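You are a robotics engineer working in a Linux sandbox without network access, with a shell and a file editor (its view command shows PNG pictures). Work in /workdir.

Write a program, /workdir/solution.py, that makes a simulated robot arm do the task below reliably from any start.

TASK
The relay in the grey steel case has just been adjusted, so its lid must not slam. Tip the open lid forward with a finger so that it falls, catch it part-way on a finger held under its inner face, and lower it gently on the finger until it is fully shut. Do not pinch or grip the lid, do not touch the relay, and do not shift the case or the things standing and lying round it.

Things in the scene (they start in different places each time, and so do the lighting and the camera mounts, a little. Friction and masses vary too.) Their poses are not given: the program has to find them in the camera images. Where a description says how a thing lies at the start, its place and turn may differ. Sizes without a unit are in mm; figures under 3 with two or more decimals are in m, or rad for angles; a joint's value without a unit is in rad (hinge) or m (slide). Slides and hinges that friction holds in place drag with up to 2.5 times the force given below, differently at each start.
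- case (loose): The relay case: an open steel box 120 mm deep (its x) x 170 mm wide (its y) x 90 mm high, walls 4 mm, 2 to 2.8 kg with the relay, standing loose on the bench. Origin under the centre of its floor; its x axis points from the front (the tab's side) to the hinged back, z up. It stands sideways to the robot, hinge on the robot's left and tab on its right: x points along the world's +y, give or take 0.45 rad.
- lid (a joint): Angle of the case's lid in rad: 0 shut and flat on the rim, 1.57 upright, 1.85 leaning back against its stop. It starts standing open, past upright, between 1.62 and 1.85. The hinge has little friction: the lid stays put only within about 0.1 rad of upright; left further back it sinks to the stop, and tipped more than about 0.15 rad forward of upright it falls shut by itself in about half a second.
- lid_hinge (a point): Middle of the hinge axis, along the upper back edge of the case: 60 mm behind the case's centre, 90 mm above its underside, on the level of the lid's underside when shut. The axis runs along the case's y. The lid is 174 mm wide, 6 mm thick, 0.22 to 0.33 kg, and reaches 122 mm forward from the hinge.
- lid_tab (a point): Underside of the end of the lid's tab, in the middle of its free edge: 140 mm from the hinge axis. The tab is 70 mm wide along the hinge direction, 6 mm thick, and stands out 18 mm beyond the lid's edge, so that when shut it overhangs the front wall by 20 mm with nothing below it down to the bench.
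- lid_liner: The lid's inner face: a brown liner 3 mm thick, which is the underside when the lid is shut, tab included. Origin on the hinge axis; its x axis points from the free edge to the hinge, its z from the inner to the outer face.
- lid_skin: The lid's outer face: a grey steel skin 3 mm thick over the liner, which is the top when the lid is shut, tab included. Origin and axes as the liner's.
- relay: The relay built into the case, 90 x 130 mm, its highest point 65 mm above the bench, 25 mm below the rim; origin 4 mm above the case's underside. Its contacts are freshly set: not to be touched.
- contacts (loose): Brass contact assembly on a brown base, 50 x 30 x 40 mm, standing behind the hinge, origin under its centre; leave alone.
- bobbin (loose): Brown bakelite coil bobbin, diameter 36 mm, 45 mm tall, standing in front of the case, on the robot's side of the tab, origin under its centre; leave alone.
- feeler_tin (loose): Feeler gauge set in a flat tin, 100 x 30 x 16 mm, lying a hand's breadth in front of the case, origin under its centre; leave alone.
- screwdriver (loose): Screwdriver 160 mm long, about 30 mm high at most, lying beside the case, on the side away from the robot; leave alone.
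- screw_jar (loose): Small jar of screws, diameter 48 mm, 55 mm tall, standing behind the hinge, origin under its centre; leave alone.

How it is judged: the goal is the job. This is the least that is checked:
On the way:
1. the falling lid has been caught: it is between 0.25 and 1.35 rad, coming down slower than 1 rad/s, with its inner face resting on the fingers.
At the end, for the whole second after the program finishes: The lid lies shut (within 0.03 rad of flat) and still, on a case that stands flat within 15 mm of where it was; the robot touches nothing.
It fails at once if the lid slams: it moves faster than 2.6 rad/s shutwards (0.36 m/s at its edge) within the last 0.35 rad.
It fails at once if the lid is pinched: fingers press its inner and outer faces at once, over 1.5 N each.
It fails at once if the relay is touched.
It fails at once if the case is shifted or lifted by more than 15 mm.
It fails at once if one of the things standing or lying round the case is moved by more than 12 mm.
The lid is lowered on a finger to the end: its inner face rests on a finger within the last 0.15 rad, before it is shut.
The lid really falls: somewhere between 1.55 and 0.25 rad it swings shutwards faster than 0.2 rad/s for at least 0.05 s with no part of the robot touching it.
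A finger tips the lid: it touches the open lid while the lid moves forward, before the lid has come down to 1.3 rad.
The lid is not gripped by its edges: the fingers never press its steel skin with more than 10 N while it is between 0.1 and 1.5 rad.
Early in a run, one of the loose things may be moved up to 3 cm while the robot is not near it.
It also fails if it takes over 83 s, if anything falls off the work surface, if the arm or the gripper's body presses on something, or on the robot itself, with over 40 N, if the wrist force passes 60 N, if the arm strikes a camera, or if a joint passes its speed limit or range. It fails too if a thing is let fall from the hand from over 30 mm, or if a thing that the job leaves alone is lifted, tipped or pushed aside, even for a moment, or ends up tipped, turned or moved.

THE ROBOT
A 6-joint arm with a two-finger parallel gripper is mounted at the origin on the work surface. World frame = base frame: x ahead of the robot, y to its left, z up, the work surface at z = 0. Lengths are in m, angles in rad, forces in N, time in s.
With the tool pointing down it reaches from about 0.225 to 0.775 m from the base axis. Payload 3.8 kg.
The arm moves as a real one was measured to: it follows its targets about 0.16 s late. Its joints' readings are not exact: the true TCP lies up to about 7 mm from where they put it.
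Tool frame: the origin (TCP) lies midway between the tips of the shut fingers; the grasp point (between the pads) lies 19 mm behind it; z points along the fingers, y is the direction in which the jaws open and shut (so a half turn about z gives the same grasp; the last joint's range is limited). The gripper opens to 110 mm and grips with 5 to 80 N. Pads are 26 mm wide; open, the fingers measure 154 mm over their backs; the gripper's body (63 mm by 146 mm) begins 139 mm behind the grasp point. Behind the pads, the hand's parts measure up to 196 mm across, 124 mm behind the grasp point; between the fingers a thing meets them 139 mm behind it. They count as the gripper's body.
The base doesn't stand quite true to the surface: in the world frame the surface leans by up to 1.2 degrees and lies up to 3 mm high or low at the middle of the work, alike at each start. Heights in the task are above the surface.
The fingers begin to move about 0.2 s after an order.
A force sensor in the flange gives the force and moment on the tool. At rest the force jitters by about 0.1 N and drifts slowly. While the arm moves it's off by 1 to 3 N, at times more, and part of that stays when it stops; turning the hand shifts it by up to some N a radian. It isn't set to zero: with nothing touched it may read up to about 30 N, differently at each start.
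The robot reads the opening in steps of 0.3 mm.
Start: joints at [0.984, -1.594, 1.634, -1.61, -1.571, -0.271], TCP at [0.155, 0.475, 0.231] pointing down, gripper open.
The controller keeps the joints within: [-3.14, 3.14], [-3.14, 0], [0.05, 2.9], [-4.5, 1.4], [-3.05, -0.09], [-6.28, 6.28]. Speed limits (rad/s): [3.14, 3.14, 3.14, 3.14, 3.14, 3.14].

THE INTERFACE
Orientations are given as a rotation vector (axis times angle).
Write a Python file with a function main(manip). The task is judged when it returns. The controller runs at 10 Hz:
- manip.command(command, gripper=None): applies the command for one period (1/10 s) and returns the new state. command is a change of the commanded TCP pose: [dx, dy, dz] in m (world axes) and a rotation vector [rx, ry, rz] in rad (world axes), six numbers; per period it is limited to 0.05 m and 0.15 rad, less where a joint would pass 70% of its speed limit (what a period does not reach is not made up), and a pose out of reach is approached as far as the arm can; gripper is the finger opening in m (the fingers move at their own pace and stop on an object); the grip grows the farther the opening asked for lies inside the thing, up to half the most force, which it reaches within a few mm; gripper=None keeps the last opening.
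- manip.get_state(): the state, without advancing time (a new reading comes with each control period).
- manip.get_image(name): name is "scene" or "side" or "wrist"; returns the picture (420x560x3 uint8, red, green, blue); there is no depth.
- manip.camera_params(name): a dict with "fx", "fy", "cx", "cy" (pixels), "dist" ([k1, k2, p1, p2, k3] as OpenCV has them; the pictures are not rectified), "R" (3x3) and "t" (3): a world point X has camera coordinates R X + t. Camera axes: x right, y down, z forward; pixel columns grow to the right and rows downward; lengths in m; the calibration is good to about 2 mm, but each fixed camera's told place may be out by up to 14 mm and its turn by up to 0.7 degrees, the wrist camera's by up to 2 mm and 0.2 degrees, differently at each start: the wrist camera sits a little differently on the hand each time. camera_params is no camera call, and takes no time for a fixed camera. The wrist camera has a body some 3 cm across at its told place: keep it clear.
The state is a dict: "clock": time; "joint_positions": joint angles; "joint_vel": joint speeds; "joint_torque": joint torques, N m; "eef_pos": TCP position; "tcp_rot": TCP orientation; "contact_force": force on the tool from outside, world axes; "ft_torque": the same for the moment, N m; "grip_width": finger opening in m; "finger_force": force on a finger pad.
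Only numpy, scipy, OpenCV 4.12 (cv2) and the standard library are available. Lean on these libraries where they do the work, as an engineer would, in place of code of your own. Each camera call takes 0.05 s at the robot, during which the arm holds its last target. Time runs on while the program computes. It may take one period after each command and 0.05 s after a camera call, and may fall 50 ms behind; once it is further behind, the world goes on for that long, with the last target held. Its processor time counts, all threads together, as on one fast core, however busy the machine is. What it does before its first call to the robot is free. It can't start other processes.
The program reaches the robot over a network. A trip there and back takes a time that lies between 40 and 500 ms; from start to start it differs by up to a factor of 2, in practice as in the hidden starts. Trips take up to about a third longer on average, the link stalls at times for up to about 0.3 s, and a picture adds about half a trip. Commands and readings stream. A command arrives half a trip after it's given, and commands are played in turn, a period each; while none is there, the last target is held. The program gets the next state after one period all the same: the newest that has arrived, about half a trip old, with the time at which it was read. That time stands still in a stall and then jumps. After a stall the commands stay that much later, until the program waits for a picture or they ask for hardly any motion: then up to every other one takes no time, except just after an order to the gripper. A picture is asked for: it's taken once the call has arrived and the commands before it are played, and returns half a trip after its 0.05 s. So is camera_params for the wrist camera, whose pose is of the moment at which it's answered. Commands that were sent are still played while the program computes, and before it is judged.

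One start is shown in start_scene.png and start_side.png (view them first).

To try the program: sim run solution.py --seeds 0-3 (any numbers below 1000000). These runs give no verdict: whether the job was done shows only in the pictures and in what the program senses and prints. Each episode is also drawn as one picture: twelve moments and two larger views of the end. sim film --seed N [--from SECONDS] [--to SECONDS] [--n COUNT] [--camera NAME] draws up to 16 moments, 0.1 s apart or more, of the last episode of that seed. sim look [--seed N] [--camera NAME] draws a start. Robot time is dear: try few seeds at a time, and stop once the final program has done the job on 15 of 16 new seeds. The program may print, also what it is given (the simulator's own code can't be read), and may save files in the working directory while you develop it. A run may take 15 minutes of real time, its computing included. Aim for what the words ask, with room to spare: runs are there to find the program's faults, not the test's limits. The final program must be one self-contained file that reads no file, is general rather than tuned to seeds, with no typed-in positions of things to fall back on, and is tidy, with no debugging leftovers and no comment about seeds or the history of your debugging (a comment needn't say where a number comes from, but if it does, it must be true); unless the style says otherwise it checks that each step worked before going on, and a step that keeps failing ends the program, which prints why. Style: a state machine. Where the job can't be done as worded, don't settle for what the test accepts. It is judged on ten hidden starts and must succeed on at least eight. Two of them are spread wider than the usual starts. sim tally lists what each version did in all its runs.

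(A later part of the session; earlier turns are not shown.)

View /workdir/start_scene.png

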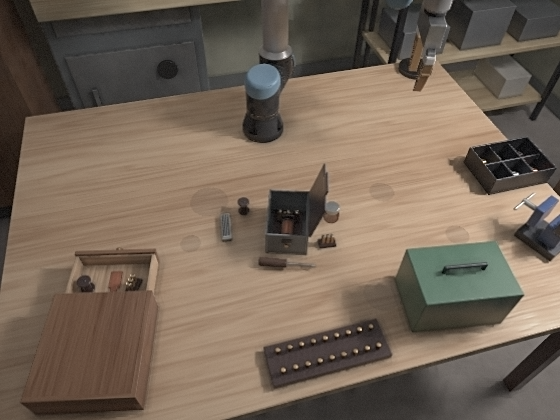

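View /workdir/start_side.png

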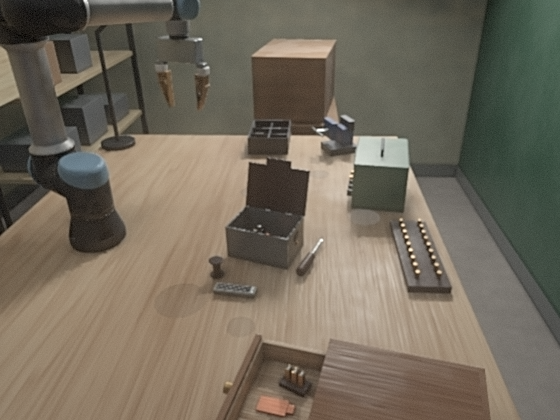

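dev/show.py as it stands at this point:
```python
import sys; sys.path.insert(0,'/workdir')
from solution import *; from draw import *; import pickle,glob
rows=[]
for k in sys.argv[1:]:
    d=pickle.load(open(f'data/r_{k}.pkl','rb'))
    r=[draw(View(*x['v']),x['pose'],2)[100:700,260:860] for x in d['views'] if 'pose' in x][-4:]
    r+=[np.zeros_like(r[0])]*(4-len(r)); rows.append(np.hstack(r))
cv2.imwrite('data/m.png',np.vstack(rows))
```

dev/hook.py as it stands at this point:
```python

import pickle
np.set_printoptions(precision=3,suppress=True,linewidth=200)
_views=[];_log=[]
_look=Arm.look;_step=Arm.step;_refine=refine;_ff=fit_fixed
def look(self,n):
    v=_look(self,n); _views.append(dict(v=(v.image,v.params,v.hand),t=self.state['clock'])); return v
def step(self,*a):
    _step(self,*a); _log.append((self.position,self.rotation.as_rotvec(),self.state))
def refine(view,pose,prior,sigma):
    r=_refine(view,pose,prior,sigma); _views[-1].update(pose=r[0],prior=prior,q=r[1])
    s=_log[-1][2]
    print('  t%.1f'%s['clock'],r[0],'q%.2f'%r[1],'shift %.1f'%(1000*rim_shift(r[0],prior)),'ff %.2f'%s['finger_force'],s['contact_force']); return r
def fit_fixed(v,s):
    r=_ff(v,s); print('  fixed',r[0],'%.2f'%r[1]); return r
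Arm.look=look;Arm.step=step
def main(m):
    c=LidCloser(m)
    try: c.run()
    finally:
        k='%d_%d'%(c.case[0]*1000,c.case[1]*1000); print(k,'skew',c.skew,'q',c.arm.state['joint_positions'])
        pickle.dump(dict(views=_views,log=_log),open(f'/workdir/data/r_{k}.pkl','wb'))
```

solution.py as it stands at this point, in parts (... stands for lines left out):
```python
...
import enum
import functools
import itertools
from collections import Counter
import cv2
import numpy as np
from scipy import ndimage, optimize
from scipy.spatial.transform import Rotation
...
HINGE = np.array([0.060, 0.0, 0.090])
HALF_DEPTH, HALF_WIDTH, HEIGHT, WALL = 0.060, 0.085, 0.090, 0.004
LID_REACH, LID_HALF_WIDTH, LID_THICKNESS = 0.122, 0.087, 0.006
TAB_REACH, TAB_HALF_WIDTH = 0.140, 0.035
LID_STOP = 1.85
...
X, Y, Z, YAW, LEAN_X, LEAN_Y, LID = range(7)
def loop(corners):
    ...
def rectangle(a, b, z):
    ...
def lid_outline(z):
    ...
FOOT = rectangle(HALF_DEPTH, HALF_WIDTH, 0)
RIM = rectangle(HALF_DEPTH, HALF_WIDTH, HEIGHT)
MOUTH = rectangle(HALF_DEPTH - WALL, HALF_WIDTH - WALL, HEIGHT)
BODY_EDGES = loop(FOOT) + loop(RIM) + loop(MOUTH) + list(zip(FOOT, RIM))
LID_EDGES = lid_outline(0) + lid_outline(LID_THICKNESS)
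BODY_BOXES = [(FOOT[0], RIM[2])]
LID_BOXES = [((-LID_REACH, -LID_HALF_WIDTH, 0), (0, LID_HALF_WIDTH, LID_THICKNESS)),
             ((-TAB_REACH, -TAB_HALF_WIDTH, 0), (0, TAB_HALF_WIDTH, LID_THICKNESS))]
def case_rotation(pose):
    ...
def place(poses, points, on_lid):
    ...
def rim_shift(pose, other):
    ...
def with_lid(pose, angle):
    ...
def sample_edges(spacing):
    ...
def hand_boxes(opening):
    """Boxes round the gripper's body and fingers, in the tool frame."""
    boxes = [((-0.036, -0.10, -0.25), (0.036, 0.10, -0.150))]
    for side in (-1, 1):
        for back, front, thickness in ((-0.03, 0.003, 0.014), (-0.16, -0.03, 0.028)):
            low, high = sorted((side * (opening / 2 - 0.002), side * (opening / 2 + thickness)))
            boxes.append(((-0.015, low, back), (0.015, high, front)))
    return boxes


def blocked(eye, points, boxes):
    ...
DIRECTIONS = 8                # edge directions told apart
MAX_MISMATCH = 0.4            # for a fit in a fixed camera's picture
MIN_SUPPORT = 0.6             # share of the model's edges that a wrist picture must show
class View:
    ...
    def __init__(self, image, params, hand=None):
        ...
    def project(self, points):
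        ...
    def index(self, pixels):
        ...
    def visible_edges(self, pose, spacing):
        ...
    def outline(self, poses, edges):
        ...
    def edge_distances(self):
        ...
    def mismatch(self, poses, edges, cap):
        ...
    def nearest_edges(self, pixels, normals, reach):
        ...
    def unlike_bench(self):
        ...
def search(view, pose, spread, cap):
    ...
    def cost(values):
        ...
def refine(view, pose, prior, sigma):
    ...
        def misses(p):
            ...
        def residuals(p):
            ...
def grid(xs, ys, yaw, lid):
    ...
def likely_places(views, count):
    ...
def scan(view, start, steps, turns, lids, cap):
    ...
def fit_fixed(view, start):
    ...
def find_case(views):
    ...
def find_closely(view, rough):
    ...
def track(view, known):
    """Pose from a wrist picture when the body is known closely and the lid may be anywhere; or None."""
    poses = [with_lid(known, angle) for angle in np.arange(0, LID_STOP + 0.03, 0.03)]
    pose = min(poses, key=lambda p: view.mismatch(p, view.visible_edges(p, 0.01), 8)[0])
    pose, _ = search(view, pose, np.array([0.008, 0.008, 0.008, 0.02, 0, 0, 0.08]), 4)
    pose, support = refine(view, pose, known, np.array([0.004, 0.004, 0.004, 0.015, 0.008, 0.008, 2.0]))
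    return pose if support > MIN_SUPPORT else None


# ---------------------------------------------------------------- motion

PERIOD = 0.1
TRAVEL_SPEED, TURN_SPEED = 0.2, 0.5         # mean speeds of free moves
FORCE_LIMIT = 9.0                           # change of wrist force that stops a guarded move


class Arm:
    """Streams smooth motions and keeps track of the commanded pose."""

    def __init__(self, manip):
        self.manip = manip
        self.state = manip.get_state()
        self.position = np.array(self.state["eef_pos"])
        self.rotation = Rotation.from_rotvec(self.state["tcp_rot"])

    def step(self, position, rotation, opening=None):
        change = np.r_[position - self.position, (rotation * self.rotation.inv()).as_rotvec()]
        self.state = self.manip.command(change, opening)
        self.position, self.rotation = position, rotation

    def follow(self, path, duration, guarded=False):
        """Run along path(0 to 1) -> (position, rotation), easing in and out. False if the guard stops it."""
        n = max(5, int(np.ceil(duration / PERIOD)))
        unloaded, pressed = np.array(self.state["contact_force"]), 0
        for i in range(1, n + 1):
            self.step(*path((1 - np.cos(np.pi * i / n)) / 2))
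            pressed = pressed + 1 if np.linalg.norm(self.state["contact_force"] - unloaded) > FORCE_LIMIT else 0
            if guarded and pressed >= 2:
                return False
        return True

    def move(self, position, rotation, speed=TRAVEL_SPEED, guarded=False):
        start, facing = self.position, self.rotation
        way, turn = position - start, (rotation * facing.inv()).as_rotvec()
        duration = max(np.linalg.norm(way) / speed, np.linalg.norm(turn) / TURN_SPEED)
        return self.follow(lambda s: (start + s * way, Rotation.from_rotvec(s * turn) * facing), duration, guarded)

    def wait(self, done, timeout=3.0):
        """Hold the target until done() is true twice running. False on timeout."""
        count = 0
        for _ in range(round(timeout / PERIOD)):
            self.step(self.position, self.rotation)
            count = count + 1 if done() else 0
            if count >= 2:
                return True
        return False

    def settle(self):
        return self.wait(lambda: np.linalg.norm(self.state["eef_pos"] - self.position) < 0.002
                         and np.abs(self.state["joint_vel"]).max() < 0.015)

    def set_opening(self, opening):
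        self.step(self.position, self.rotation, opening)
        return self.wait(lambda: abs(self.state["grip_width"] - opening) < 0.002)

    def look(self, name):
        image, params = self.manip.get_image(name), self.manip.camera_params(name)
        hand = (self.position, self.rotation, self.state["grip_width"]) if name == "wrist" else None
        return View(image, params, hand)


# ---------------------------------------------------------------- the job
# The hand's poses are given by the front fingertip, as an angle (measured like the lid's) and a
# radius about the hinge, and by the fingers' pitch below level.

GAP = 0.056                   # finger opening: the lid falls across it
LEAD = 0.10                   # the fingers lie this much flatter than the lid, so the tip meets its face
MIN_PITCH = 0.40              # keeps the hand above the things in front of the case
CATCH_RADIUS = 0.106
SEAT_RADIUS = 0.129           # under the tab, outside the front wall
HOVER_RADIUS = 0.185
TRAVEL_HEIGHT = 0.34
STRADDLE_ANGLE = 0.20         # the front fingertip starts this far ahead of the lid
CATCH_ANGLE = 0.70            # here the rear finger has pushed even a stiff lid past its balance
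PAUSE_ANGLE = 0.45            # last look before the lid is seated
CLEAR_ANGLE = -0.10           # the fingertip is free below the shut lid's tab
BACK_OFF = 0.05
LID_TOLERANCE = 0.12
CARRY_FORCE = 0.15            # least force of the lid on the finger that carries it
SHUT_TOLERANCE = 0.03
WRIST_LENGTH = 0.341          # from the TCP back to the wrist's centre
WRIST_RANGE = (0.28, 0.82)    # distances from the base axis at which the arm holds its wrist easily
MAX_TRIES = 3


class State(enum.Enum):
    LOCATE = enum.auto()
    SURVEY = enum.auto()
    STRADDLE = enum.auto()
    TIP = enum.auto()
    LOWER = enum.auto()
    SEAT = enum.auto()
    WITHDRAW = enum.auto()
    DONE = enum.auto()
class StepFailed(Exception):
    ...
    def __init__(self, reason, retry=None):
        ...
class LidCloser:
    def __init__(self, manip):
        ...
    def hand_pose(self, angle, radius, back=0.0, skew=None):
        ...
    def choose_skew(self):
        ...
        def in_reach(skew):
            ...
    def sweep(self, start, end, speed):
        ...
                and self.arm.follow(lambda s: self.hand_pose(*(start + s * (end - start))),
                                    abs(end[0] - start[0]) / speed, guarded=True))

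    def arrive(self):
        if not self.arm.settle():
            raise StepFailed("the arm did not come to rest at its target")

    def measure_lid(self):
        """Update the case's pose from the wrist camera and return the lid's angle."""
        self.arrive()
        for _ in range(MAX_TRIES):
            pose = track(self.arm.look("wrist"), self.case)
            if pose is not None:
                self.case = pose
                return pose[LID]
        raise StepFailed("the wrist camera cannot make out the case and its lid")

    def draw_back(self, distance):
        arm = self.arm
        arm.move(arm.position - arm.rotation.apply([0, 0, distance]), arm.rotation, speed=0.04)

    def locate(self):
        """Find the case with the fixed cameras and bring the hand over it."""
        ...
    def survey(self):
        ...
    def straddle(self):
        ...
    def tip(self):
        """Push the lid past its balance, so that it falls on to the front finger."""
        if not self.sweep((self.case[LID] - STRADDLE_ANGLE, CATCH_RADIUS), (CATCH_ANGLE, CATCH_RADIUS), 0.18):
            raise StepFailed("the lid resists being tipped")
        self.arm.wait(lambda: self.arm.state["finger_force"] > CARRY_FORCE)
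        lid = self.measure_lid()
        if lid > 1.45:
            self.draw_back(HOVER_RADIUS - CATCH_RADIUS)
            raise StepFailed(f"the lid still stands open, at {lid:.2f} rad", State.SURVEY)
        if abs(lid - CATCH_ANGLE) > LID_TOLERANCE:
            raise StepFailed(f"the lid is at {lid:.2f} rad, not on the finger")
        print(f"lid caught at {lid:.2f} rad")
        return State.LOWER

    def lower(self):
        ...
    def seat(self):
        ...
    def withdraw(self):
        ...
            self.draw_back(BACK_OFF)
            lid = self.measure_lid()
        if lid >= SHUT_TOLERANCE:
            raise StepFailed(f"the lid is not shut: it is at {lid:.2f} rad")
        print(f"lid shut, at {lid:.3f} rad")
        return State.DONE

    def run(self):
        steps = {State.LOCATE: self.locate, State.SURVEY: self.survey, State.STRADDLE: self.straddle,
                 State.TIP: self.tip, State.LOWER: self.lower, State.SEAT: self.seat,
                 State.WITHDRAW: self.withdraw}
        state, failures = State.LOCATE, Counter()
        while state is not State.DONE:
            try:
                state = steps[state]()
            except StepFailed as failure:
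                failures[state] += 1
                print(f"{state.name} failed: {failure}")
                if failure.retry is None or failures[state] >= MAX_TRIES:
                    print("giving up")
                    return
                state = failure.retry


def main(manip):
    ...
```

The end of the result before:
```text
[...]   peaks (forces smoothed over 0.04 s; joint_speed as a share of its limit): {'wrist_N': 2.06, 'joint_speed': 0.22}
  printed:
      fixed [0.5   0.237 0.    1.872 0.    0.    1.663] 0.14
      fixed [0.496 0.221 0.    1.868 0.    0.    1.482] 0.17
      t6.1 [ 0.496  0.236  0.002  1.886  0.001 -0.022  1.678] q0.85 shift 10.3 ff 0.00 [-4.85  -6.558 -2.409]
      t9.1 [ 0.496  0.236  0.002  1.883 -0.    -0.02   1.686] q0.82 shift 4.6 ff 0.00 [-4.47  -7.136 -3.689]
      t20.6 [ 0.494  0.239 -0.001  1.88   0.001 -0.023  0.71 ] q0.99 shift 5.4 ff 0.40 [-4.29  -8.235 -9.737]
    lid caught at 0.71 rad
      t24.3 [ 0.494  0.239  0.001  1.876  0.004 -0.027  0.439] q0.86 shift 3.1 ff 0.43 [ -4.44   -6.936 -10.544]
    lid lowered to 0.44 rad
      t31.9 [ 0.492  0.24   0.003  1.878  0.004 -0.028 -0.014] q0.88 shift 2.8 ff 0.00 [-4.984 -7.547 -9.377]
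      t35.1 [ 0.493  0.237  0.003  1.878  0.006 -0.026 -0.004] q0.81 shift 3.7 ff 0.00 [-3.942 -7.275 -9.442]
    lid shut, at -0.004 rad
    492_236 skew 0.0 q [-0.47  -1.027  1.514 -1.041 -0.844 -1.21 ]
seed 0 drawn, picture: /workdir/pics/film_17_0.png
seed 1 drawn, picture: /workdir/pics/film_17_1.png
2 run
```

```bash
cd /workdir; python3 dev/show.py 476_-96 492_236; sim film --seed 1 --from 26 --to 31 --n 16 --camera wrist; cat > dev/ff.py <<'E'
import sys; sys.path.insert(0,'/workdir')
from solution import *; import pickle
for k in sys.argv[1:]:
  d=pickle.load(open(f'data/r_{k}.pkl','rb')); P=[x for x in d['views'] if 'pose' in x]; print(k); o=[]
  for p,r,s in d['log']:
    q=[x for x in P if x['t']<=s['clock']]
    if len(q)<2 or s['grip_width']>.06: continue
    c=q[-1]['pose']; tip=s['eef_pos']+Rotation.from_rotvec(s['tcp_rot']).apply([0,-s['grip_width']/2,0]); l=case_rotation(c).inv().apply(tip-c[:3])-HINGE
    if np.hypot(l[0],l[2])<.135: o.append('%.1f:%.3f/%.2f'%(s['clock'],np.arctan2(l[2],-l[0]),s['finger_force']))
  print(' '.join(o))
E
python3 dev/ff.py 476_-96 492_236
```

View /workdir/data/m.png

View /workdir/pics/film_17_0.png

```text
picture: /workdir/pics/part_3_1.png
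476_-96
15.5:1.621/0.00 15.6:1.625/0.00 15.7:1.629/0.00 15.8:1.632/0.00 15.9:1.634/0.00 15.9:1.636/0.00 16.1:1.637/0.00 16.2:1.638/0.00 16.3:1.639/0.00 16.4:1.639/0.00 16.4:1.639/0.00 16.5:1.639/0.00 16.7:1.639/0.00 16.8:1.639/0.00 16.8:1.639/0.00 16.9:1.639/0.00 17.1:1.639/0.00 17.2:1.639/0.00 17.2:1.639/0.00 17.3:1.638/0.00 17.4:1.636/0.00 17.6:1.632/0.00 17.7:1.626/0.00 17.8:1.620/0.00 17.9:1.611/0.00 17.9:1.605/0.00 18.1:1.588/0.00 18.2:1.575/0.00 18.3:1.559/0.00 18.4:1.544/0.00 18.4:1.536/0.00 18.5:1.518/0.00 18.7:1.492/0.00 18.8:1.472/0.28 18.9:1.446/0.27 18.9:1.429/0.26 19.1:1.405/0.25 19.2:1.375/0.25 19.3:1.354/0.24 19.4:1.321/0.23 19.5:1.297/0.21 19.6:1.270/0.21 19.6:1.249/0.20 19.7:1.229/0.19 19.8:1.201/0.18 20.0:1.157/0.15 20.1:1.129/0.14 20.1:1.111/0.13 20.3:1.074/0.11 20.4:1.047/0.09 20.5:1.020/0.07 20.5:1.018/0.07 20.6:0.994/0.06 20.8:0.952/0.04 20.9:0.928/0.02 21.0:0.901/0.01 21.1:0.877/0.00 21.2:0.855/0.00 21.3:0.837/0.00 21.4:0.820/0.00 21.4:0.808/0.00 21.5:0.790/0.39 21.6:0.778/0.37 21.8:0.753/0.39 21.9:0.745/0.39 21.9:0.737/0.40 22.0:0.727/0.41 22.1:0.716/0.42 22.1:0.716/0.42 22.4:0.704/0.43 22.5:0.701/0.43 22.6:0.700/0.43 22.6:0.700/0.43 23.9:0.700/0.44 24.0:0.700/0.44 24.1:0.700/0.44 24.1:0.700/0.44 24.3:0.700/0.45 24.3:0.700/0.45 24.4:0.700/0.46 24.6:0.700/0.45 24.7:0.700/0.43 24.8:0.700/0.43 24.9:0.698/0.43 25.0:0.695/0.42 25.1:0.687/0.42 25.1:0.676/0.42 25.3:0.642/0.42 25.4:0.618/0.42 25.5:0.589/0.43 25.6:0.557/0.43 25.7:0.529/0.43 25.8:0.505/0.44 25.8:0.505/0.44 26.0:0.465/0.45 26.1:0.456/0.46 26.2:0.452/0.46 26.3:0.455/0.46 27.6:0.454/0.46 27.7:0.454/0.46 27.8:0.454/0.46 27.9:0.454/0.46 28.0:0.454/0.46 28.1:0.453/0.46 28.2:0.452/0.46 28.3:0.451/0.46 28.4:0.450/0.46 28.4:0.450/0.46 28.4:0.450/0.46 28.7:0.448/0.46 28.8:0.447/0.46 28.9:0.445/0.46 29.0:0.443/0.46 29.1:0.440/0.46 29.2:0.436/0.46 29.3:0.430/0.46 29.4:0.423/0.46 29.5:0.418/0.46 29.6:0.410/0.45 29.7:0.404/0.45 29.8:0.395/0.45 29.9:0.385/0.45 30.0:0.376/0.46 30.1:0.358/0.46 30.1:0.356/0.46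 30.3:0.338/0.46 30.4:0.325/0.47 30.5:0.307/0.47 30.6:0.297/0.48 30.7:0.278/0.48 30.8:0.265/0.49 30.9:0.250/0.49 31.0:0.235/0.50 31.1:0.220/0.50 31.2:0.202/0.51 31.3:0.187/0.52 31.4:0.172/0.53 31.5:0.156/0.54 31.6:0.147/0.55 31.7:0.131/0.56 31.8:0.112/0.57 31.8:0.112/0.57 32.0:0.078/0.60 32.1:0.070/0.61 32.2:0.061/0.62 32.3:0.036/0.65 32.4:0.029/0.66 32.5:0.016/0.68 32.6:-0.001/0.71 32.7:-0.011/0.72 32.8:-0.023/0.73 32.9:-0.031/0.04 33.0:-0.041/0.00 33.1:-0.052/0.00 33.2:-0.059/0.00 33.3:-0.070/0.00 33.4:-0.074/0.00 33.5:-0.080/0.00 33.6:-0.086/0.00 33.7:-0.089/0.00 33.8:-0.093/0.00 33.9:-0.098/0.00 34.0:-0.099/0.00 35.3:-0.100/0.00 35.4:-0.100/0.00 35.4:-0.100/0.00 35.5:-0.100/0.00 35.7:-0.098/0.00 35.8:-0.095/0.00 35.9:-0.087/0.00
492_236
14.1:1.468/0.00 14.2:1.470/0.00 14.3:1.472/0.00 14.4:1.475/0.00 14.5:1.478/0.00 14.6:1.482/0.00 14.7:1.483/0.00 14.8:1.485/0.00 14.9:1.486/0.00 15.0:1.486/0.00 15.1:1.486/0.00 15.2:1.486/0.00 15.3:1.486/0.00 15.4:1.486/0.00 15.5:1.486/0.00 15.6:1.486/0.00 15.7:1.486/0.00 15.8:1.486/0.00 15.9:1.486/0.00 16.0:1.486/0.00 16.1:1.486/0.00 16.2:1.485/0.00 16.3:1.482/0.00 16.4:1.478/0.00 16.5:1.474/0.00 16.6:1.466/0.00 16.7:1.456/0.00 16.8:1.439/0.00 16.9:1.424/0.00 17.0:1.408/0.00 17.1:1.391/0.00 17.2:1.372/0.00 17.3:1.351/0.00 17.4:1.330/0.00 17.5:1.311/0.20 17.6:1.287/0.16 17.7:1.269/0.15 17.8:1.243/0.16 17.9:1.210/0.14 18.0:1.179/0.14 18.1:1.151/0.13 18.2:1.123/0.11 18.3:1.097/0.10 18.4:1.069/0.09 18.4:1.060/0.08 18.5:1.044/0.08 18.7:0.986/0.04 18.8:0.964/0.03 18.9:0.938/0.02 19.0:0.907/0.00 19.1:0.880/0.00 19.2:0.857/0.00 19.3:0.841/0.00 19.4:0.818/0.00 19.5:0.798/0.11 19.6:0.782/0.35 19.7:0.766/0.35 19.8:0.755/0.35 19.9:0.743/0.36 19.9:0.735/0.37 20.1:0.721/0.38 20.2:0.713/0.38 20.3:0.706/0.39 20.3:0.704/0.39 20.4:0.701/0.40 20.5:0.700/0.40 20.6:0.705/0.40 22.0:0.705/0.43 22.1:0.705/0.43 22.2:0.705/0.43 22.3:0.705/0.43 22.4:0.705/0.41 22.5:0.705/0.40 22.6:0.704/0.40 22.7:0.703/0.40 22.8:0.701/0.41 22.9:0.699/0.41 23.0:0.695/0.41 23.1:0.688/0.40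 23.2:0.670/0.40 23.3:0.649/0.40 23.4:0.628/0.40 23.5:0.600/0.40 23.6:0.568/0.41 23.7:0.534/0.41 23.8:0.509/0.42 23.9:0.488/0.43 24.0:0.476/0.43 24.1:0.463/0.43 24.1:0.456/0.43 24.2:0.453/0.43 24.3:0.434/0.43 25.7:0.433/0.43 25.7:0.433/0.43 25.8:0.433/0.43 25.9:0.433/0.44 26.0:0.433/0.44 26.1:0.434/0.71 26.2:0.437/0.71 26.3:0.441/0.70 26.4:0.444/0.70 26.5:0.447/0.70 26.6:0.449/0.68 26.8:0.448/0.42 26.8:0.447/0.42 27.0:0.443/0.42 27.0:0.441/0.43 27.1:0.439/0.42 27.3:0.433/0.42 27.4:0.429/0.42 27.4:0.424/0.42 27.5:0.419/0.42 27.7:0.408/0.41 27.8:0.399/0.40 27.8:0.394/0.40 27.9:0.385/0.39 28.1:0.369/0.39 28.1:0.359/0.39 28.3:0.343/0.39 28.4:0.334/0.39 28.4:0.321/0.39 28.6:0.304/0.39 28.7:0.290/0.40 28.8:0.275/0.40 28.9:0.263/0.40 28.9:0.263/0.40 29.0:0.248/0.40 29.2:0.215/0.41 29.2:0.204/0.42 29.4:0.182/0.42 29.5:0.166/0.43 29.5:0.161/0.43 29.6:0.146/0.44 29.8:0.124/0.46 29.9:0.110/0.46 29.9:0.094/0.48 30.0:0.084/0.48 30.1:0.070/0.50 30.3:0.050/0.52 30.4:0.034/0.54 30.4:0.026/0.54 30.5:0.017/0.55 30.7:-0.004/0.57 30.8:-0.016/0.58 30.9:-0.027/0.59 31.0:-0.037/0.06 31.1:-0.046/0.00 31.2:-0.055/0.00 31.3:-0.062/0.00 31.4:-0.070/0.00 31.4:-0.071/0.00 31.5:-0.076/0.00 31.6:-0.086/0.00 31.8:-0.092/0.00 31.9:-0.107/0.00 33.2:-0.112/0.00 33.3:-0.112/0.00 33.4:-0.112/0.00 33.5:-0.112/0.00 33.6:-0.112/0.00 33.7:-0.111/0.00 33.8:-0.100/0.00
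```

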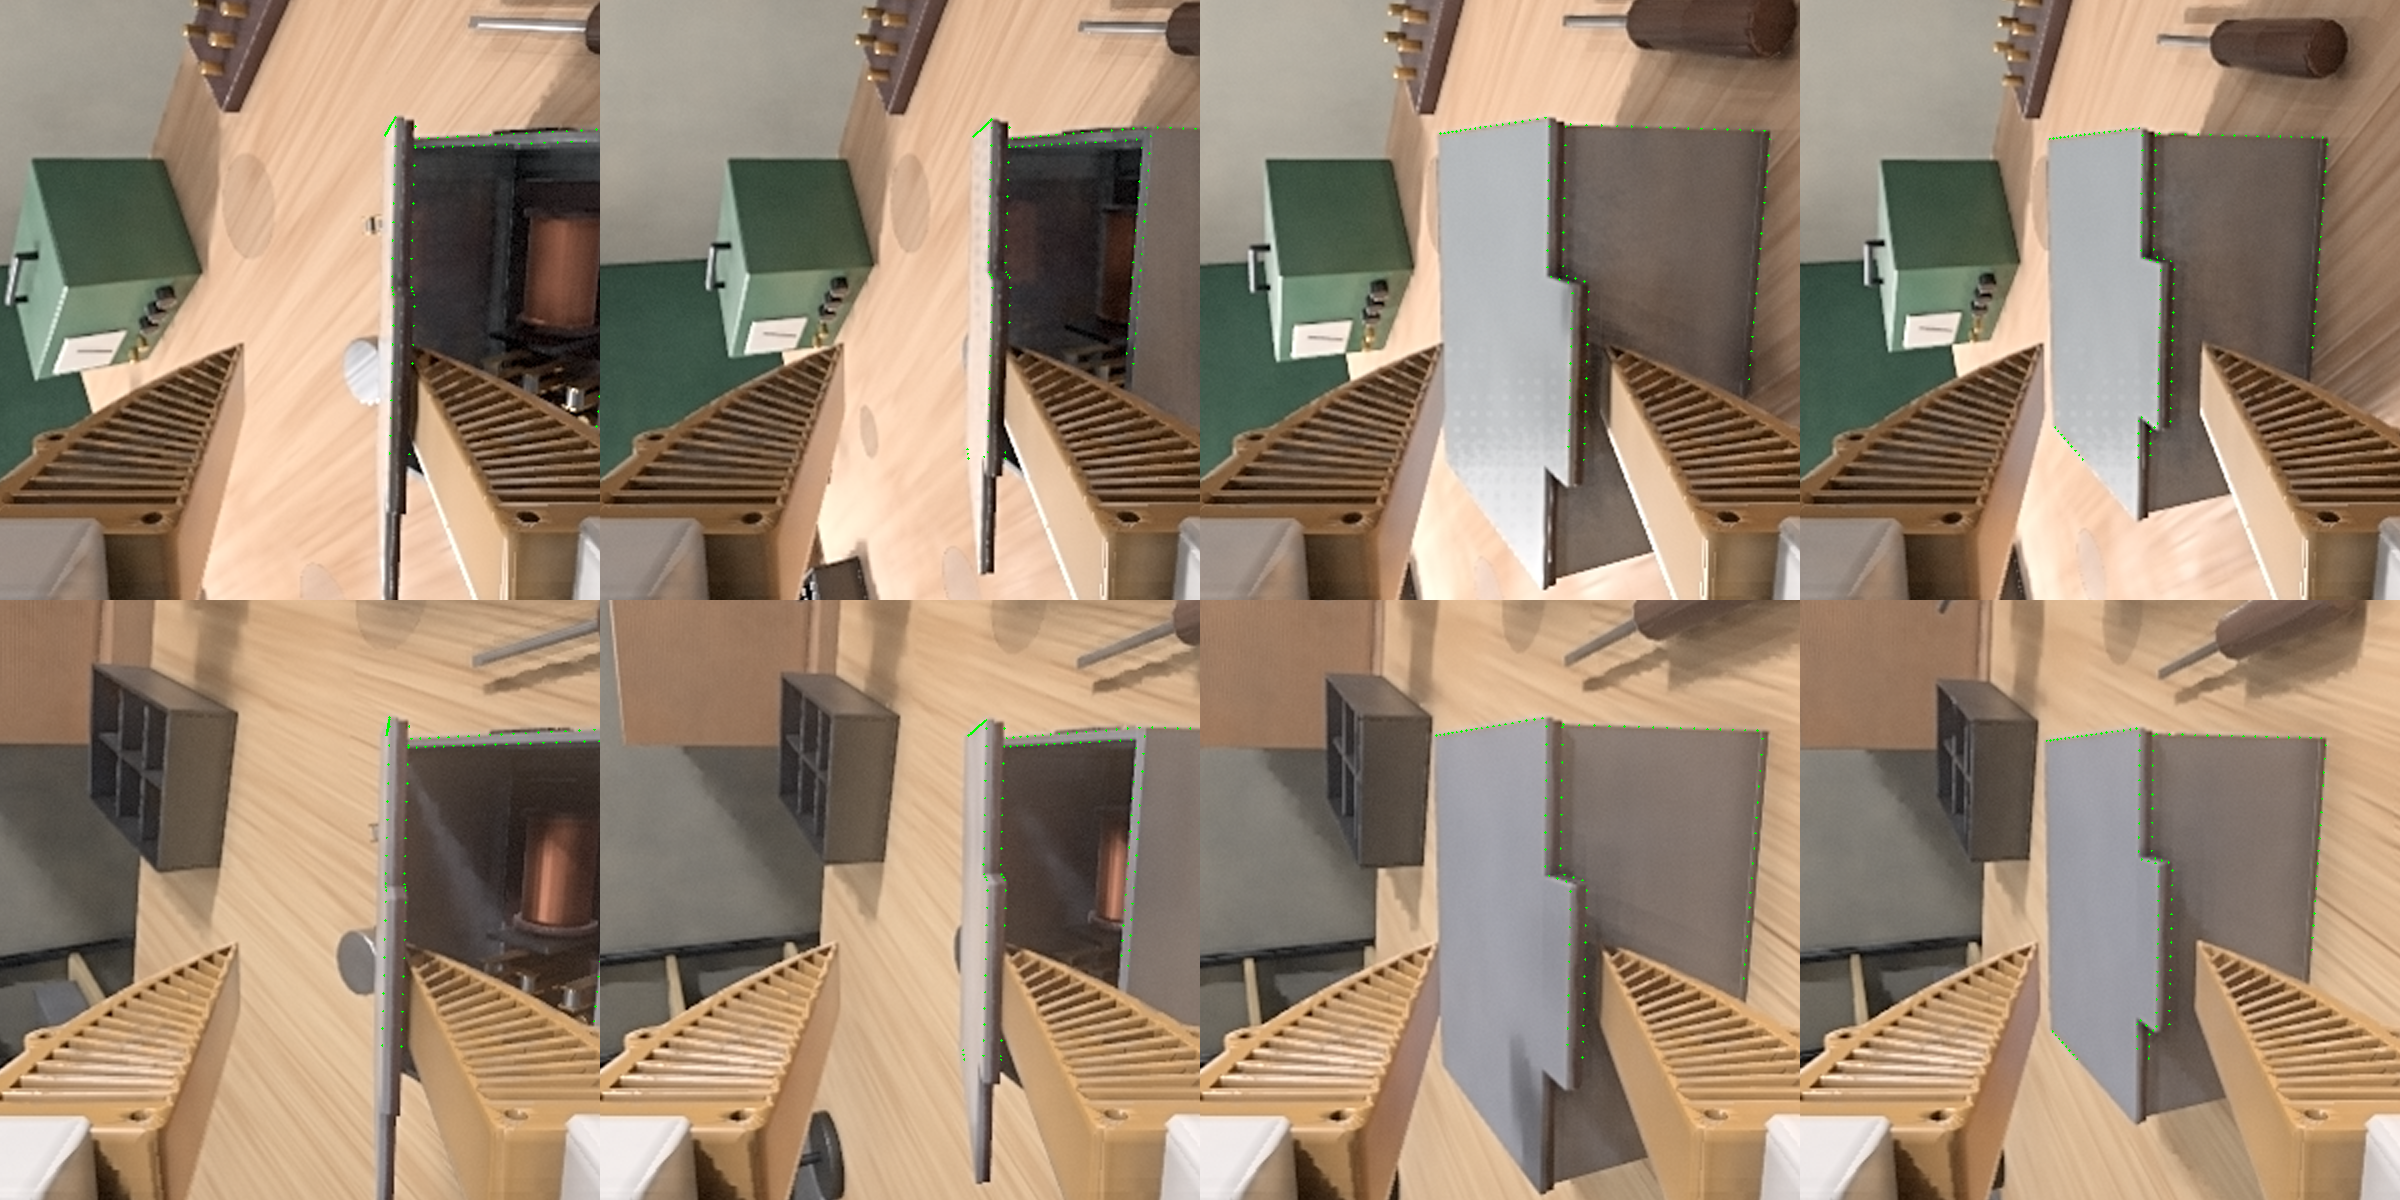

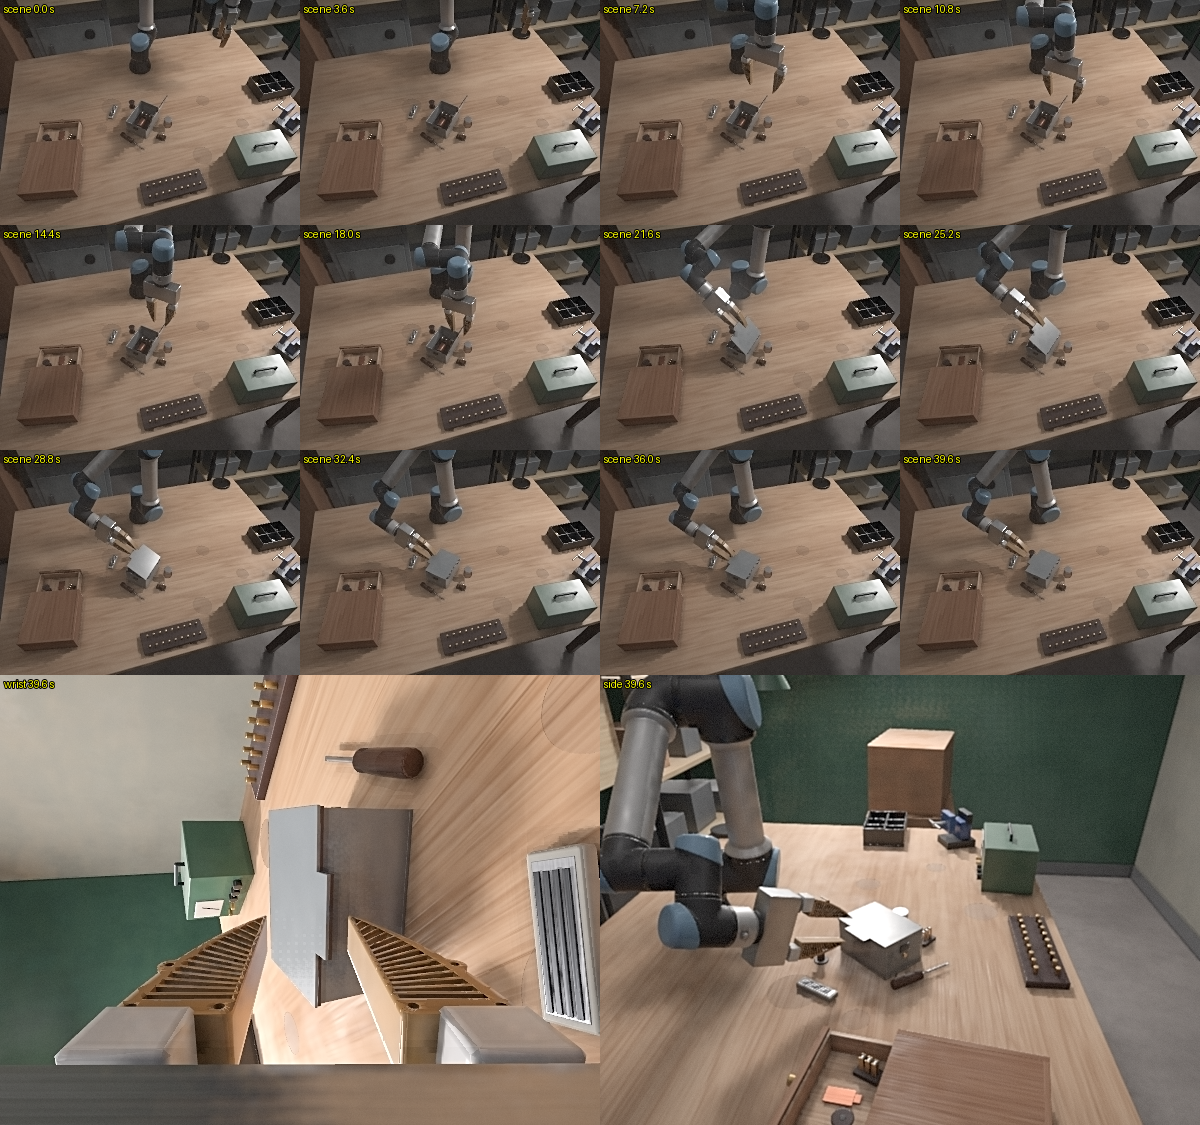

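```bash
cd /workdir; python3 - <<'E'
import pickle,cv2,numpy as np
d=pickle.load(open('data/s_561_-148.pkl','rb'))
a=d['views'][0][0][200:420,0:280,::-1]; b=d['views'][1][0][200:420,240:520,::-1]
cv2.imwrite('data/m.png',cv2.resize(np.hstack([a,b]),None,fx=3,fy=3,interpolation=cv2.INTER_CUBIC))
E
```

View /workdir/data/m.png

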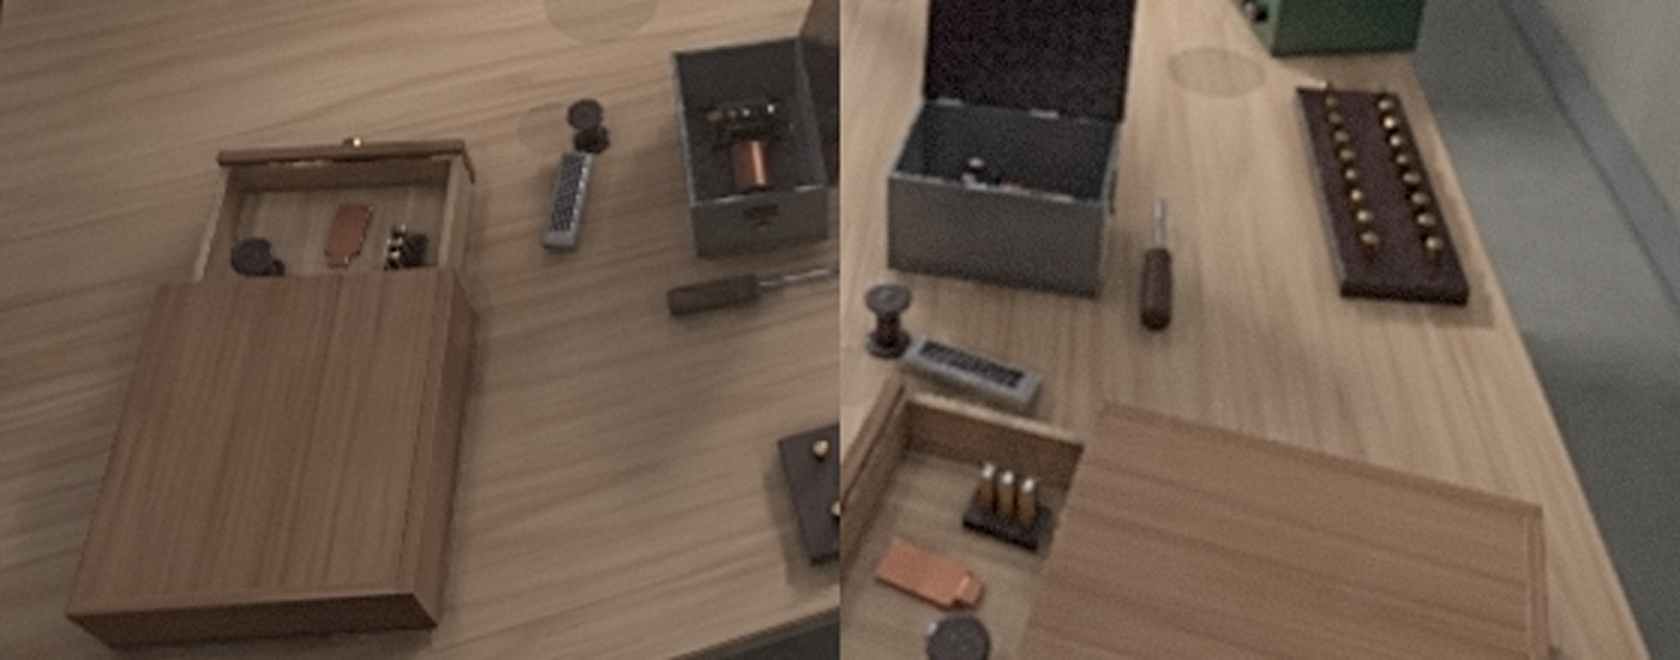

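```bash
cd /workdir; python3 - <<'E'
import pickle,cv2,numpy as np
d=pickle.load(open('data/s_561_-148.pkl','rb'))
P=[np.array([[p['fx'],0,p['cx']],[0,p['fy'],p['cy']],[0,0,1]])@np.c_[p['R'],p['t']] for p in (d['views'][0][1],d['views'][1][1])]
for a,b in [((455,270),(1105,402)),((417,595),(1541,506)),((465,142),(897,378)),((820,187),(1117,122))]:
    X=cv2.triangulatePoints(*P,np.array([a[0]/3,a[1]/3+200.]),np.array([(b[0]-840)/3+240,b[1]/3+200.])); print((X[:3]/X[3]).ravel())
E
```

```text
[ 0.63829867 -0.42158129  0.08150129]
[ 0.88996852 -0.47465984  0.07984997]
[ 0.50502997 -0.40124436  0.06901273]
[ 0.64996679 -0.11062925  0.09563181]
```

```bash
cd /workdir; python3 - <<'E'
s=open('solution.py').read()
def rep(a,b):
    global s
    assert a in s,a
    s=s.replace(a,b)
rep('''"""Boxes round the gripper's body and fingers, in the tool frame."""
    boxes = [((-0.036, -0.10, -0.25), (0.036, 0.10, -0.150))]''','''"""Boxes in the tool frame that hide as much from the wrist camera as the gripper does."""
    boxes = [((-0.024, -0.15, -0.25), (0.024, 0.15, -0.158))]''')
rep("MIN_PITCH = 0.40 ","MIN_PITCH = 0.45 ")
rep("PAUSE_ANGLE = 0.45 ","PAUSE_ANGLE = 0.50 ")
a=s.index('    def measure_lid'); b=s.index('    def draw_back')
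s=s[:a]+'''    def observe(self):
        """The pose of the case and its lid as the wrist camera sees them now; or None."""
        self.arrive()
        looks = (track(self.arm.look("wrist"), self.case) for _ in range(2))
        return next((pose for pose in looks if pose is not None), None)

    def carrying(self):
        return self.arm.state["finger_force"] > CARRY_FORCE

    def check_carried(self, seen, angle):
        """The pad must feel the lid, and the camera, if it makes the lid out, must see it on the finger."""
        if not self.carrying():
            raise StepFailed("the finger does not feel the lid")
        if seen is not None and abs(seen[LID] - angle) > LID_TOLERANCE:
            raise StepFailed(f"the lid is at {seen[LID]:.2f} rad but the finger at {angle:.2f} rad")
        print(f"the lid rests on the finger at {angle:.2f} rad")

'''+s[b:]
a=s.index('        self.arm.wait(lambda: self.arm.state["finger_force"]'); b=s.index('    def run(self)')
s=s[:a]+'''        self.arm.wait(self.carrying)
        seen = self.observe()
        if seen is not None and seen[LID] > np.pi / 2 - 0.3 and not self.carrying():
            self.draw_back(HOVER_RADIUS - CATCH_RADIUS + BACK_OFF)
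            self.case = seen
            raise StepFailed("the rear finger missed the tab: the lid still stands open", State.SURVEY)
        self.check_carried(seen, CATCH_ANGLE)
        return State.LOWER

    def lower(self):
        """Lower the lid while the fingertip slides out under the tab, and measure the case afresh."""
        if not self.sweep((CATCH_ANGLE, CATCH_RADIUS), (PAUSE_ANGLE, SEAT_RADIUS), 0.12):
            raise StepFailed("the hand met something while lowering the lid")
        return State.AIM

    def aim(self):
        """Measure the case afresh, as the arm's small errors differ with the hand this low."""
        seen = self.observe()
        self.check_carried(seen, PAUSE_ANGLE)
        if seen is not None:
            self.case = seen
        return State.SEAT

    def seat(self):
        """Let the lid down until the rim takes its weight off the finger."""
        if (self.sweep((PAUSE_ANGLE, SEAT_RADIUS), (CLEAR_ANGLE, SEAT_RADIUS), 0.1)
                and self.arm.settle() and not self.carrying()):
            return State.WITHDRAW
        self.arm.move(*self.hand_pose(PAUSE_ANGLE, SEAT_RADIUS), speed=0.04)
        raise StepFailed("the finger did not come free under the tab", State.AIM)

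    def withdraw(self):
        self.draw_back(BACK_OFF)
        return State.VERIFY

    def verify(self):
        seen = self.observe()
        if seen is None:
            raise StepFailed("the wrist camera cannot make out the lid", State.VERIFY)
        if seen[LID] > SHUT_TOLERANCE:
            raise StepFailed(f"the lid looks ajar by {seen[LID]:.2f} rad", State.VERIFY)
        print(f"the lid is shut (measured {seen[LID]:.3f} rad)")
        return State.DONE

'''+s[b:]
rep('''"""Lower the lid while the fingertip slides out under the tab, and measure the case afresh."""''','''"""Lower the lid while the fingertip slides out under the tab."""''')
rep('''    SEAT = enum.auto()
    WITHDRAW = enum.auto()
''','''    AIM = enum.auto()
    SEAT = enum.auto()
    WITHDRAW = enum.auto()
    VERIFY = enum.auto()
''')
rep('''State.LOWER: self.lower, State.SEAT: self.seat,
                 State.WITHDRAW: self.withdraw}''','''State.LOWER: self.lower, State.AIM: self.aim, State.SEAT: self.seat,
                 State.WITHDRAW: self.withdraw, State.VERIFY: self.verify}''')
open('solution.py','w').write(s)

h=open('dev/hook.py').read()
h=h.replace("        pickle.dump(","""        _summary(c)
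        pickle.dump(""")
h=h.replace("def main(m):",'''def _summary(c):
    P=[x for x in _views if 'pose' in x]; fin=P[-1]['pose']; T=[]
    for p,r,s in _log:
        if s['grip_width']>.06: continue
        tip=s['eef_pos']+Rotation.from_rotvec(s['tcp_rot']).apply([0,-s['grip_width']/2,0]); l=case_rotation(fin).inv().apply(tip-fin[:3])-HINGE
        T.append((s['clock'],np.arctan2(l[2],-l[0]),np.hypot(l[0],l[2]),l[1],s['finger_force']))
    T=np.array(T); on=T[:,4]>0.015; ch=np.flatnonzero(on[1:]!=on[:-1])+1
    print('  contact:',' | '.join('%s t%.1f a%.3f r%.1f y%.1f'%('on' if on[i] else 'off',T[i,0],T[i,1],T[i,2]*1e3,T[i,3]*1e3) for i in ch),' maxff %.2f'%T[:,4].max())
def main(m):''')
open('dev/hook.py','w').write(h)
E
cat solution.py dev/hook.py > dev/dbg.py; sim run dev/dbg.py --seeds 2-7
```

```text
seed 2: ran (38.14 s, 3.44 s of it while the program computed)
  peaks (forces smoothed over 0.04 s; joint_speed as a share of its limit): {'wrist_N': 1.84, 'joint_speed': 0.23}
  printed:
      fixed [ 0.594 -0.053  0.     1.573  0.     0.     1.706] 0.18
      fixed [ 0.604 -0.06   0.     1.608  0.     0.     1.664] 0.19
      t7.1 [ 0.595 -0.072 -0.001  1.598 -0.004 -0.017  1.75 ] q0.79 shift 17.4 ff 0.00 [-2.233 -3.259 -8.048]
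      t10.0 [ 0.595 -0.072 -0.001  1.596 -0.006 -0.014  1.749] q0.87 shift 3.4 ff 0.00 [-2.528 -3.222 -9.088]
      t21.5 [ 0.594 -0.065 -0.004  1.594 -0.01  -0.016  0.663] q0.81 shift 8.1 ff 0.31 [ -2.771  -2.693 -11.719]
    the lid rests on the finger at 0.70 rad
      t25.5 [ 0.593 -0.07  -0.     1.591 -0.003 -0.016  0.483] q0.92 shift 3.3 ff 0.32 [ -2.747  -2.613 -12.135]
    the lid rests on the finger at 0.50 rad
      t35.5 [ 0.592 -0.069 -0.001  1.589 -0.003 -0.018 -0.003] q0.98 shift 2.0 ff 0.00 [ -2.274  -2.788 -11.274]
    the lid is shut (measured -0.003 rad)
    593_-69 skew 0.0 q [-0.851 -0.73   0.959 -0.799 -0.947 -1.231]
      contact: on t18.0 a1.374 r106.3 y-3.3 | off t20.1 a0.834 r107.7 y-3.6 | on t20.8 a0.724 r108.0 y-3.6 | off t32.8 a-0.043 r129.9 y-1.4  maxff 0.67
seed 3: ran (36.66 s, 3.77 s of it while the program computed)
  peaks (forces smoothed over 0.04 s; joint_speed as a share of its limit): {'wrist_N': 2.21, 'joint_speed': 0.23}
  printed:
      fixed [ 0.524 -0.072  0.     1.36   0.     0.     1.59 ] 0.26
      fixed [ 0.524 -0.088  0.     1.401  0.     0.     1.46 ] 0.31
      t6.8 [ 0.514 -0.075 -0.001  1.379 -0.008  0.004  1.647] q0.83 shift 10.7 ff 0.00 [ 2.541 -2.211  0.459]
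      t9.8 [ 0.516 -0.075  0.     1.379 -0.008 -0.015  1.63 ] q0.83 shift 2.3 ff 0.00 [ 3.406 -2.143  0.31 ]
      t20.8 [ 0.515 -0.074 -0.001  1.378 -0.005 -0.018  0.723] q0.89 shift 2.4 ff 0.35 [ 2.601 -2.278 -1.347]
    the lid rests on the finger at 0.70 rad
      t24.5 [ 0.514 -0.074 -0.     1.375 -0.002 -0.017  0.502] q0.86 shift 2.5 ff 0.36 [ 3.256 -1.063 -1.237]
    the lid rests on the finger at 0.50 rad
      t34.2 [ 0.513 -0.073 -0.001  1.371 -0.002 -0.018 -0.004] q0.91 shift 1.5 ff 0.00 [ 3.429 -1.497 -0.506]
    the lid is shut (measured -0.004 rad)
    513_-73 skew 0.0 q [-1.045 -1.03   1.484 -1.028 -0.926 -1.219]
      contact: on t17.8 a1.260 r106.6 y-3.0 | off t19.5 a0.822 r106.7 y-3.3 | on t20.1 a0.725 r106.8 y-3.4 | off t31.5 a-0.047 r129.3 y-1.2  maxff 0.78
seed 4: ran (41.81 s, 3.57 s of it while the program computed)
  peaks (forces smoothed over 0.04 s; joint_speed as a share of its limit): {'wrist_N': 2.34, 'joint_speed': 0.23}
  printed:
      fixed [0.551 0.08  0.    1.005 0.    0.    1.83 ] 0.20
      fixed [0.561 0.073 0.    0.971 0.    0.    1.744] 0.22
      t8.2 [ 0.57   0.075 -0.001  1.013 -0.008 -0.006  1.834] q0.92 shift 15.5 ff 0.00 [-4.758  6.62  -2.103]
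      t11.4 [ 0.57   0.074 -0.001  1.014 -0.008 -0.007  1.835] q0.87 shift 2.4 ff 0.00 [-5.53   6.164 -1.578]
      t23.9 [ 0.57   0.076  0.     1.01  -0.005 -0.013  0.681] q0.77 shift 2.7 ff 0.36 [-7.157  3.48  -1.828]
    the lid rests on the finger at 0.70 rad
      t28.4 [ 0.569  0.077  0.     1.008 -0.006 -0.015  0.487] q0.84 shift 2.9 ff 0.35 [-6.61   2.592 -2.136]
    the lid rests on the finger at 0.50 rad
      t38.9 [ 0.569  0.077 -0.     1.006 -0.006 -0.016 -0.003] q0.94 shift 1.6 ff 0.00 [-7.208  3.031 -1.823]
    the lid is shut (measured -0.003 rad)
    569_76 skew 0.0 q [-0.966 -1.478  2.176 -1.591 -0.588 -0.786]
      contact: on t19.9 a1.467 r104.8 y-3.6 | off t22.0 a0.931 r105.6 y-3.8 | on t22.6 a0.803 r105.9 y-3.8 | off t35.9 a-0.047 r129.0 y-1.4  maxff 0.74
seed 5: ran (42.02 s, 5.28 s of it while the program computed)
  peaks (forces smoothed over 0.04 s; joint_speed as a share of its limit): {'wrist_N': 1.93, 'joint_speed': 0.22}
  printed:
      fixed [0.55  0.215 0.    1.539 0.    0.    1.638] 0.16
      fixed [0.545 0.234 0.    1.54  0.    0.    1.717] 0.14
      t6.9 [ 0.558  0.216 -0.007  1.554  0.004 -0.012  1.639] q0.60 shift 16.3 ff 0.00 [ 5.965 -8.883 -0.863]
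      t9.2 [ 0.558  0.216 -0.006  1.544 -0.007 -0.013  1.629] q0.77 shift 14.4 ff 0.00 [ 5.982 -8.89  -0.963]
      t12.2 [ 0.558  0.22   0.002  1.546 -0.006 -0.017  1.62 ] q0.88 shift 5.9 ff 0.00 [ 5.773 -9.651 -1.071]
      t14.8 [ 0.558  0.22   0.002  1.545 -0.006 -0.016  1.62 ] q0.87 shift 4.2 ff 0.00 [  4.88  -10.439  -0.719]
      t25.7 [ 0.557  0.221  0.002  1.542  0.001 -0.02   0.689] q0.82 shift 2.2 ff 0.37 [  4.471 -14.756  -3.26 ]
    the lid rests on the finger at 0.70 rad
      t29.7 [ 0.556  0.222  0.002  1.54   0.    -0.02   0.495] q0.89 shift 3.2 ff 0.37 [  4.586 -15.525  -4.394]
    the lid rests on the finger at 0.50 rad
      t39.5 [ 0.555  0.223  0.001  1.541  0.    -0.02  -0.001] q0.98 shift 1.9 ff 0.00 [  4.802 -15.819  -3.511]
    the lid is shut (measured -0.001 rad)
    556_221 skew 0.0 q [-0.571 -1.197  1.769 -1.334 -0.681 -0.956]
      contact: on t22.9 a1.226 r107.6 y-3.7 | off t24.2 a0.890 r108.1 y-3.7 | on t24.8 a0.765 r108.2 y-3.7 | off t36.7 a-0.042 r129.7 y-1.4  maxff 0.66
seed 6: ran (40.08 s, 3.59 s of it while the program computed)
  peaks (forces smoothed over 0.04 s; joint_speed as a share of its limit): {'wrist_N': 2.14, 'joint_speed': 0.23}
  printed:
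      fixed [ 0.563 -0.153  0.     1.444  0.     0.     1.799] 0.18
      fixed [ 0.56  -0.144  0.     1.467  0.     0.     1.714] 0.20
      t7.6 [ 0.554 -0.159 -0.     1.467 -0.004 -0.011  1.842] q0.88 shift 14.2 ff 0.00 [-0.064  2.043  1.342]
      t10.5 [ 0.554 -0.159 -0.     1.467 -0.008 -0.013  1.837] q0.88 shift 2.4 ff 0.00 [-0.223  2.71   1.316]
      t23.1 [ 0.553 -0.158 -0.001  1.466 -0.003 -0.016  0.693] q0.79 shift 2.2 ff 0.45 [-0.622  4.43   0.903]
    the lid rests on the finger at 0.70 rad
      t27.1 [ 0.553 -0.158 -0.001  1.464 -0.002 -0.017  0.498] q0.83 shift 2.9 ff 0.45 [-0.181  4.43   0.786]
    the lid rests on the finger at 0.50 rad
      t37.4 [ 0.552 -0.158 -0.001  1.464 -0.001 -0.018 -0.002] q0.90 shift 1.1 ff 0.00 [0.221 4.425 1.11 ]
    the lid is shut (measured -0.002 rad)
    552_-158 skew 0.0 q [-1.019 -0.746  0.99  -0.795 -0.98  -1.26 ]
      contact: on t19.1 a1.470 r106.3 y-3.5 | off t21.3 a0.932 r106.5 y-3.6 | on t21.9 a0.807 r106.6 y-3.6 | off t34.3 a-0.041 r129.1 y-1.0  maxff 0.80
seed 7: ran (41.92 s, 3.42 s of it while the program computed)
  peaks (forces smoothed over 0.04 s; joint_speed as a share of its limit): {'wrist_N': 2.87, 'joint_speed': 0.2}
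  printed:
      fixed [0.462 0.135 0.    1.222 0.    0.    1.821] 0.20
      fixed [0.462 0.124 0.    1.218 0.    0.    1.774] 0.23
      t7.9 [ 0.474  0.119 -0.     1.243 -0.005 -0.01   1.841] q0.90 shift 17.1 ff 0.00 [ 0.532 -9.459  1.221]
      t11.2 [ 0.474  0.119  0.     1.243 -0.008 -0.01   1.837] q0.86 shift 1.7 ff 0.00 [ 0.54  -9.336  0.47 ]
      t24.3 [ 0.473  0.12  -0.     1.244 -0.007 -0.014  0.719] q0.83 shift 1.9 ff 0.47 [ -0.746 -10.46   -3.815]
    the lid rests on the finger at 0.70 rad
      t28.6 [ 0.472  0.12   0.001  1.241 -0.004 -0.015  0.497] q0.86 shift 3.1 ff 0.46 [ 0.062 -9.949 -3.645]
    the lid rests on the finger at 0.50 rad
      t39.0 [ 0.471  0.12   0.     1.237 -0.004 -0.017 -0.003] q0.98 shift 2.0 ff 0.00 [  0.484 -10.385  -2.399]
    the lid is shut (measured -0.003 rad)
    471_119 skew 0.0 q [-0.988 -1.499  2.143 -1.316 -0.772 -1.07 ]
      contact: on t20.2 a1.489 r105.4 y-4.0 | off t22.2 a0.973 r105.3 y-4.1 | on t22.8 a0.837 r105.4 y-4.1 | off t36.1 a-0.044 r129.4 y-1.5  maxff 0.97
seed 2 drawn, picture: /workdir/pics/film_23_2.png
seed 3 drawn, picture: /workdir/pics/film_23_3.png
seed 4 drawn, picture: /workdir/pics/film_23_4.png
seed 5 drawn, picture: /workdir/pics/film_23_5.png
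seed 6 drawn, picture: /workdir/pics/film_23_6.png
seed 7 drawn, picture: /workdir/pics/film_23_7.png
6 run
```

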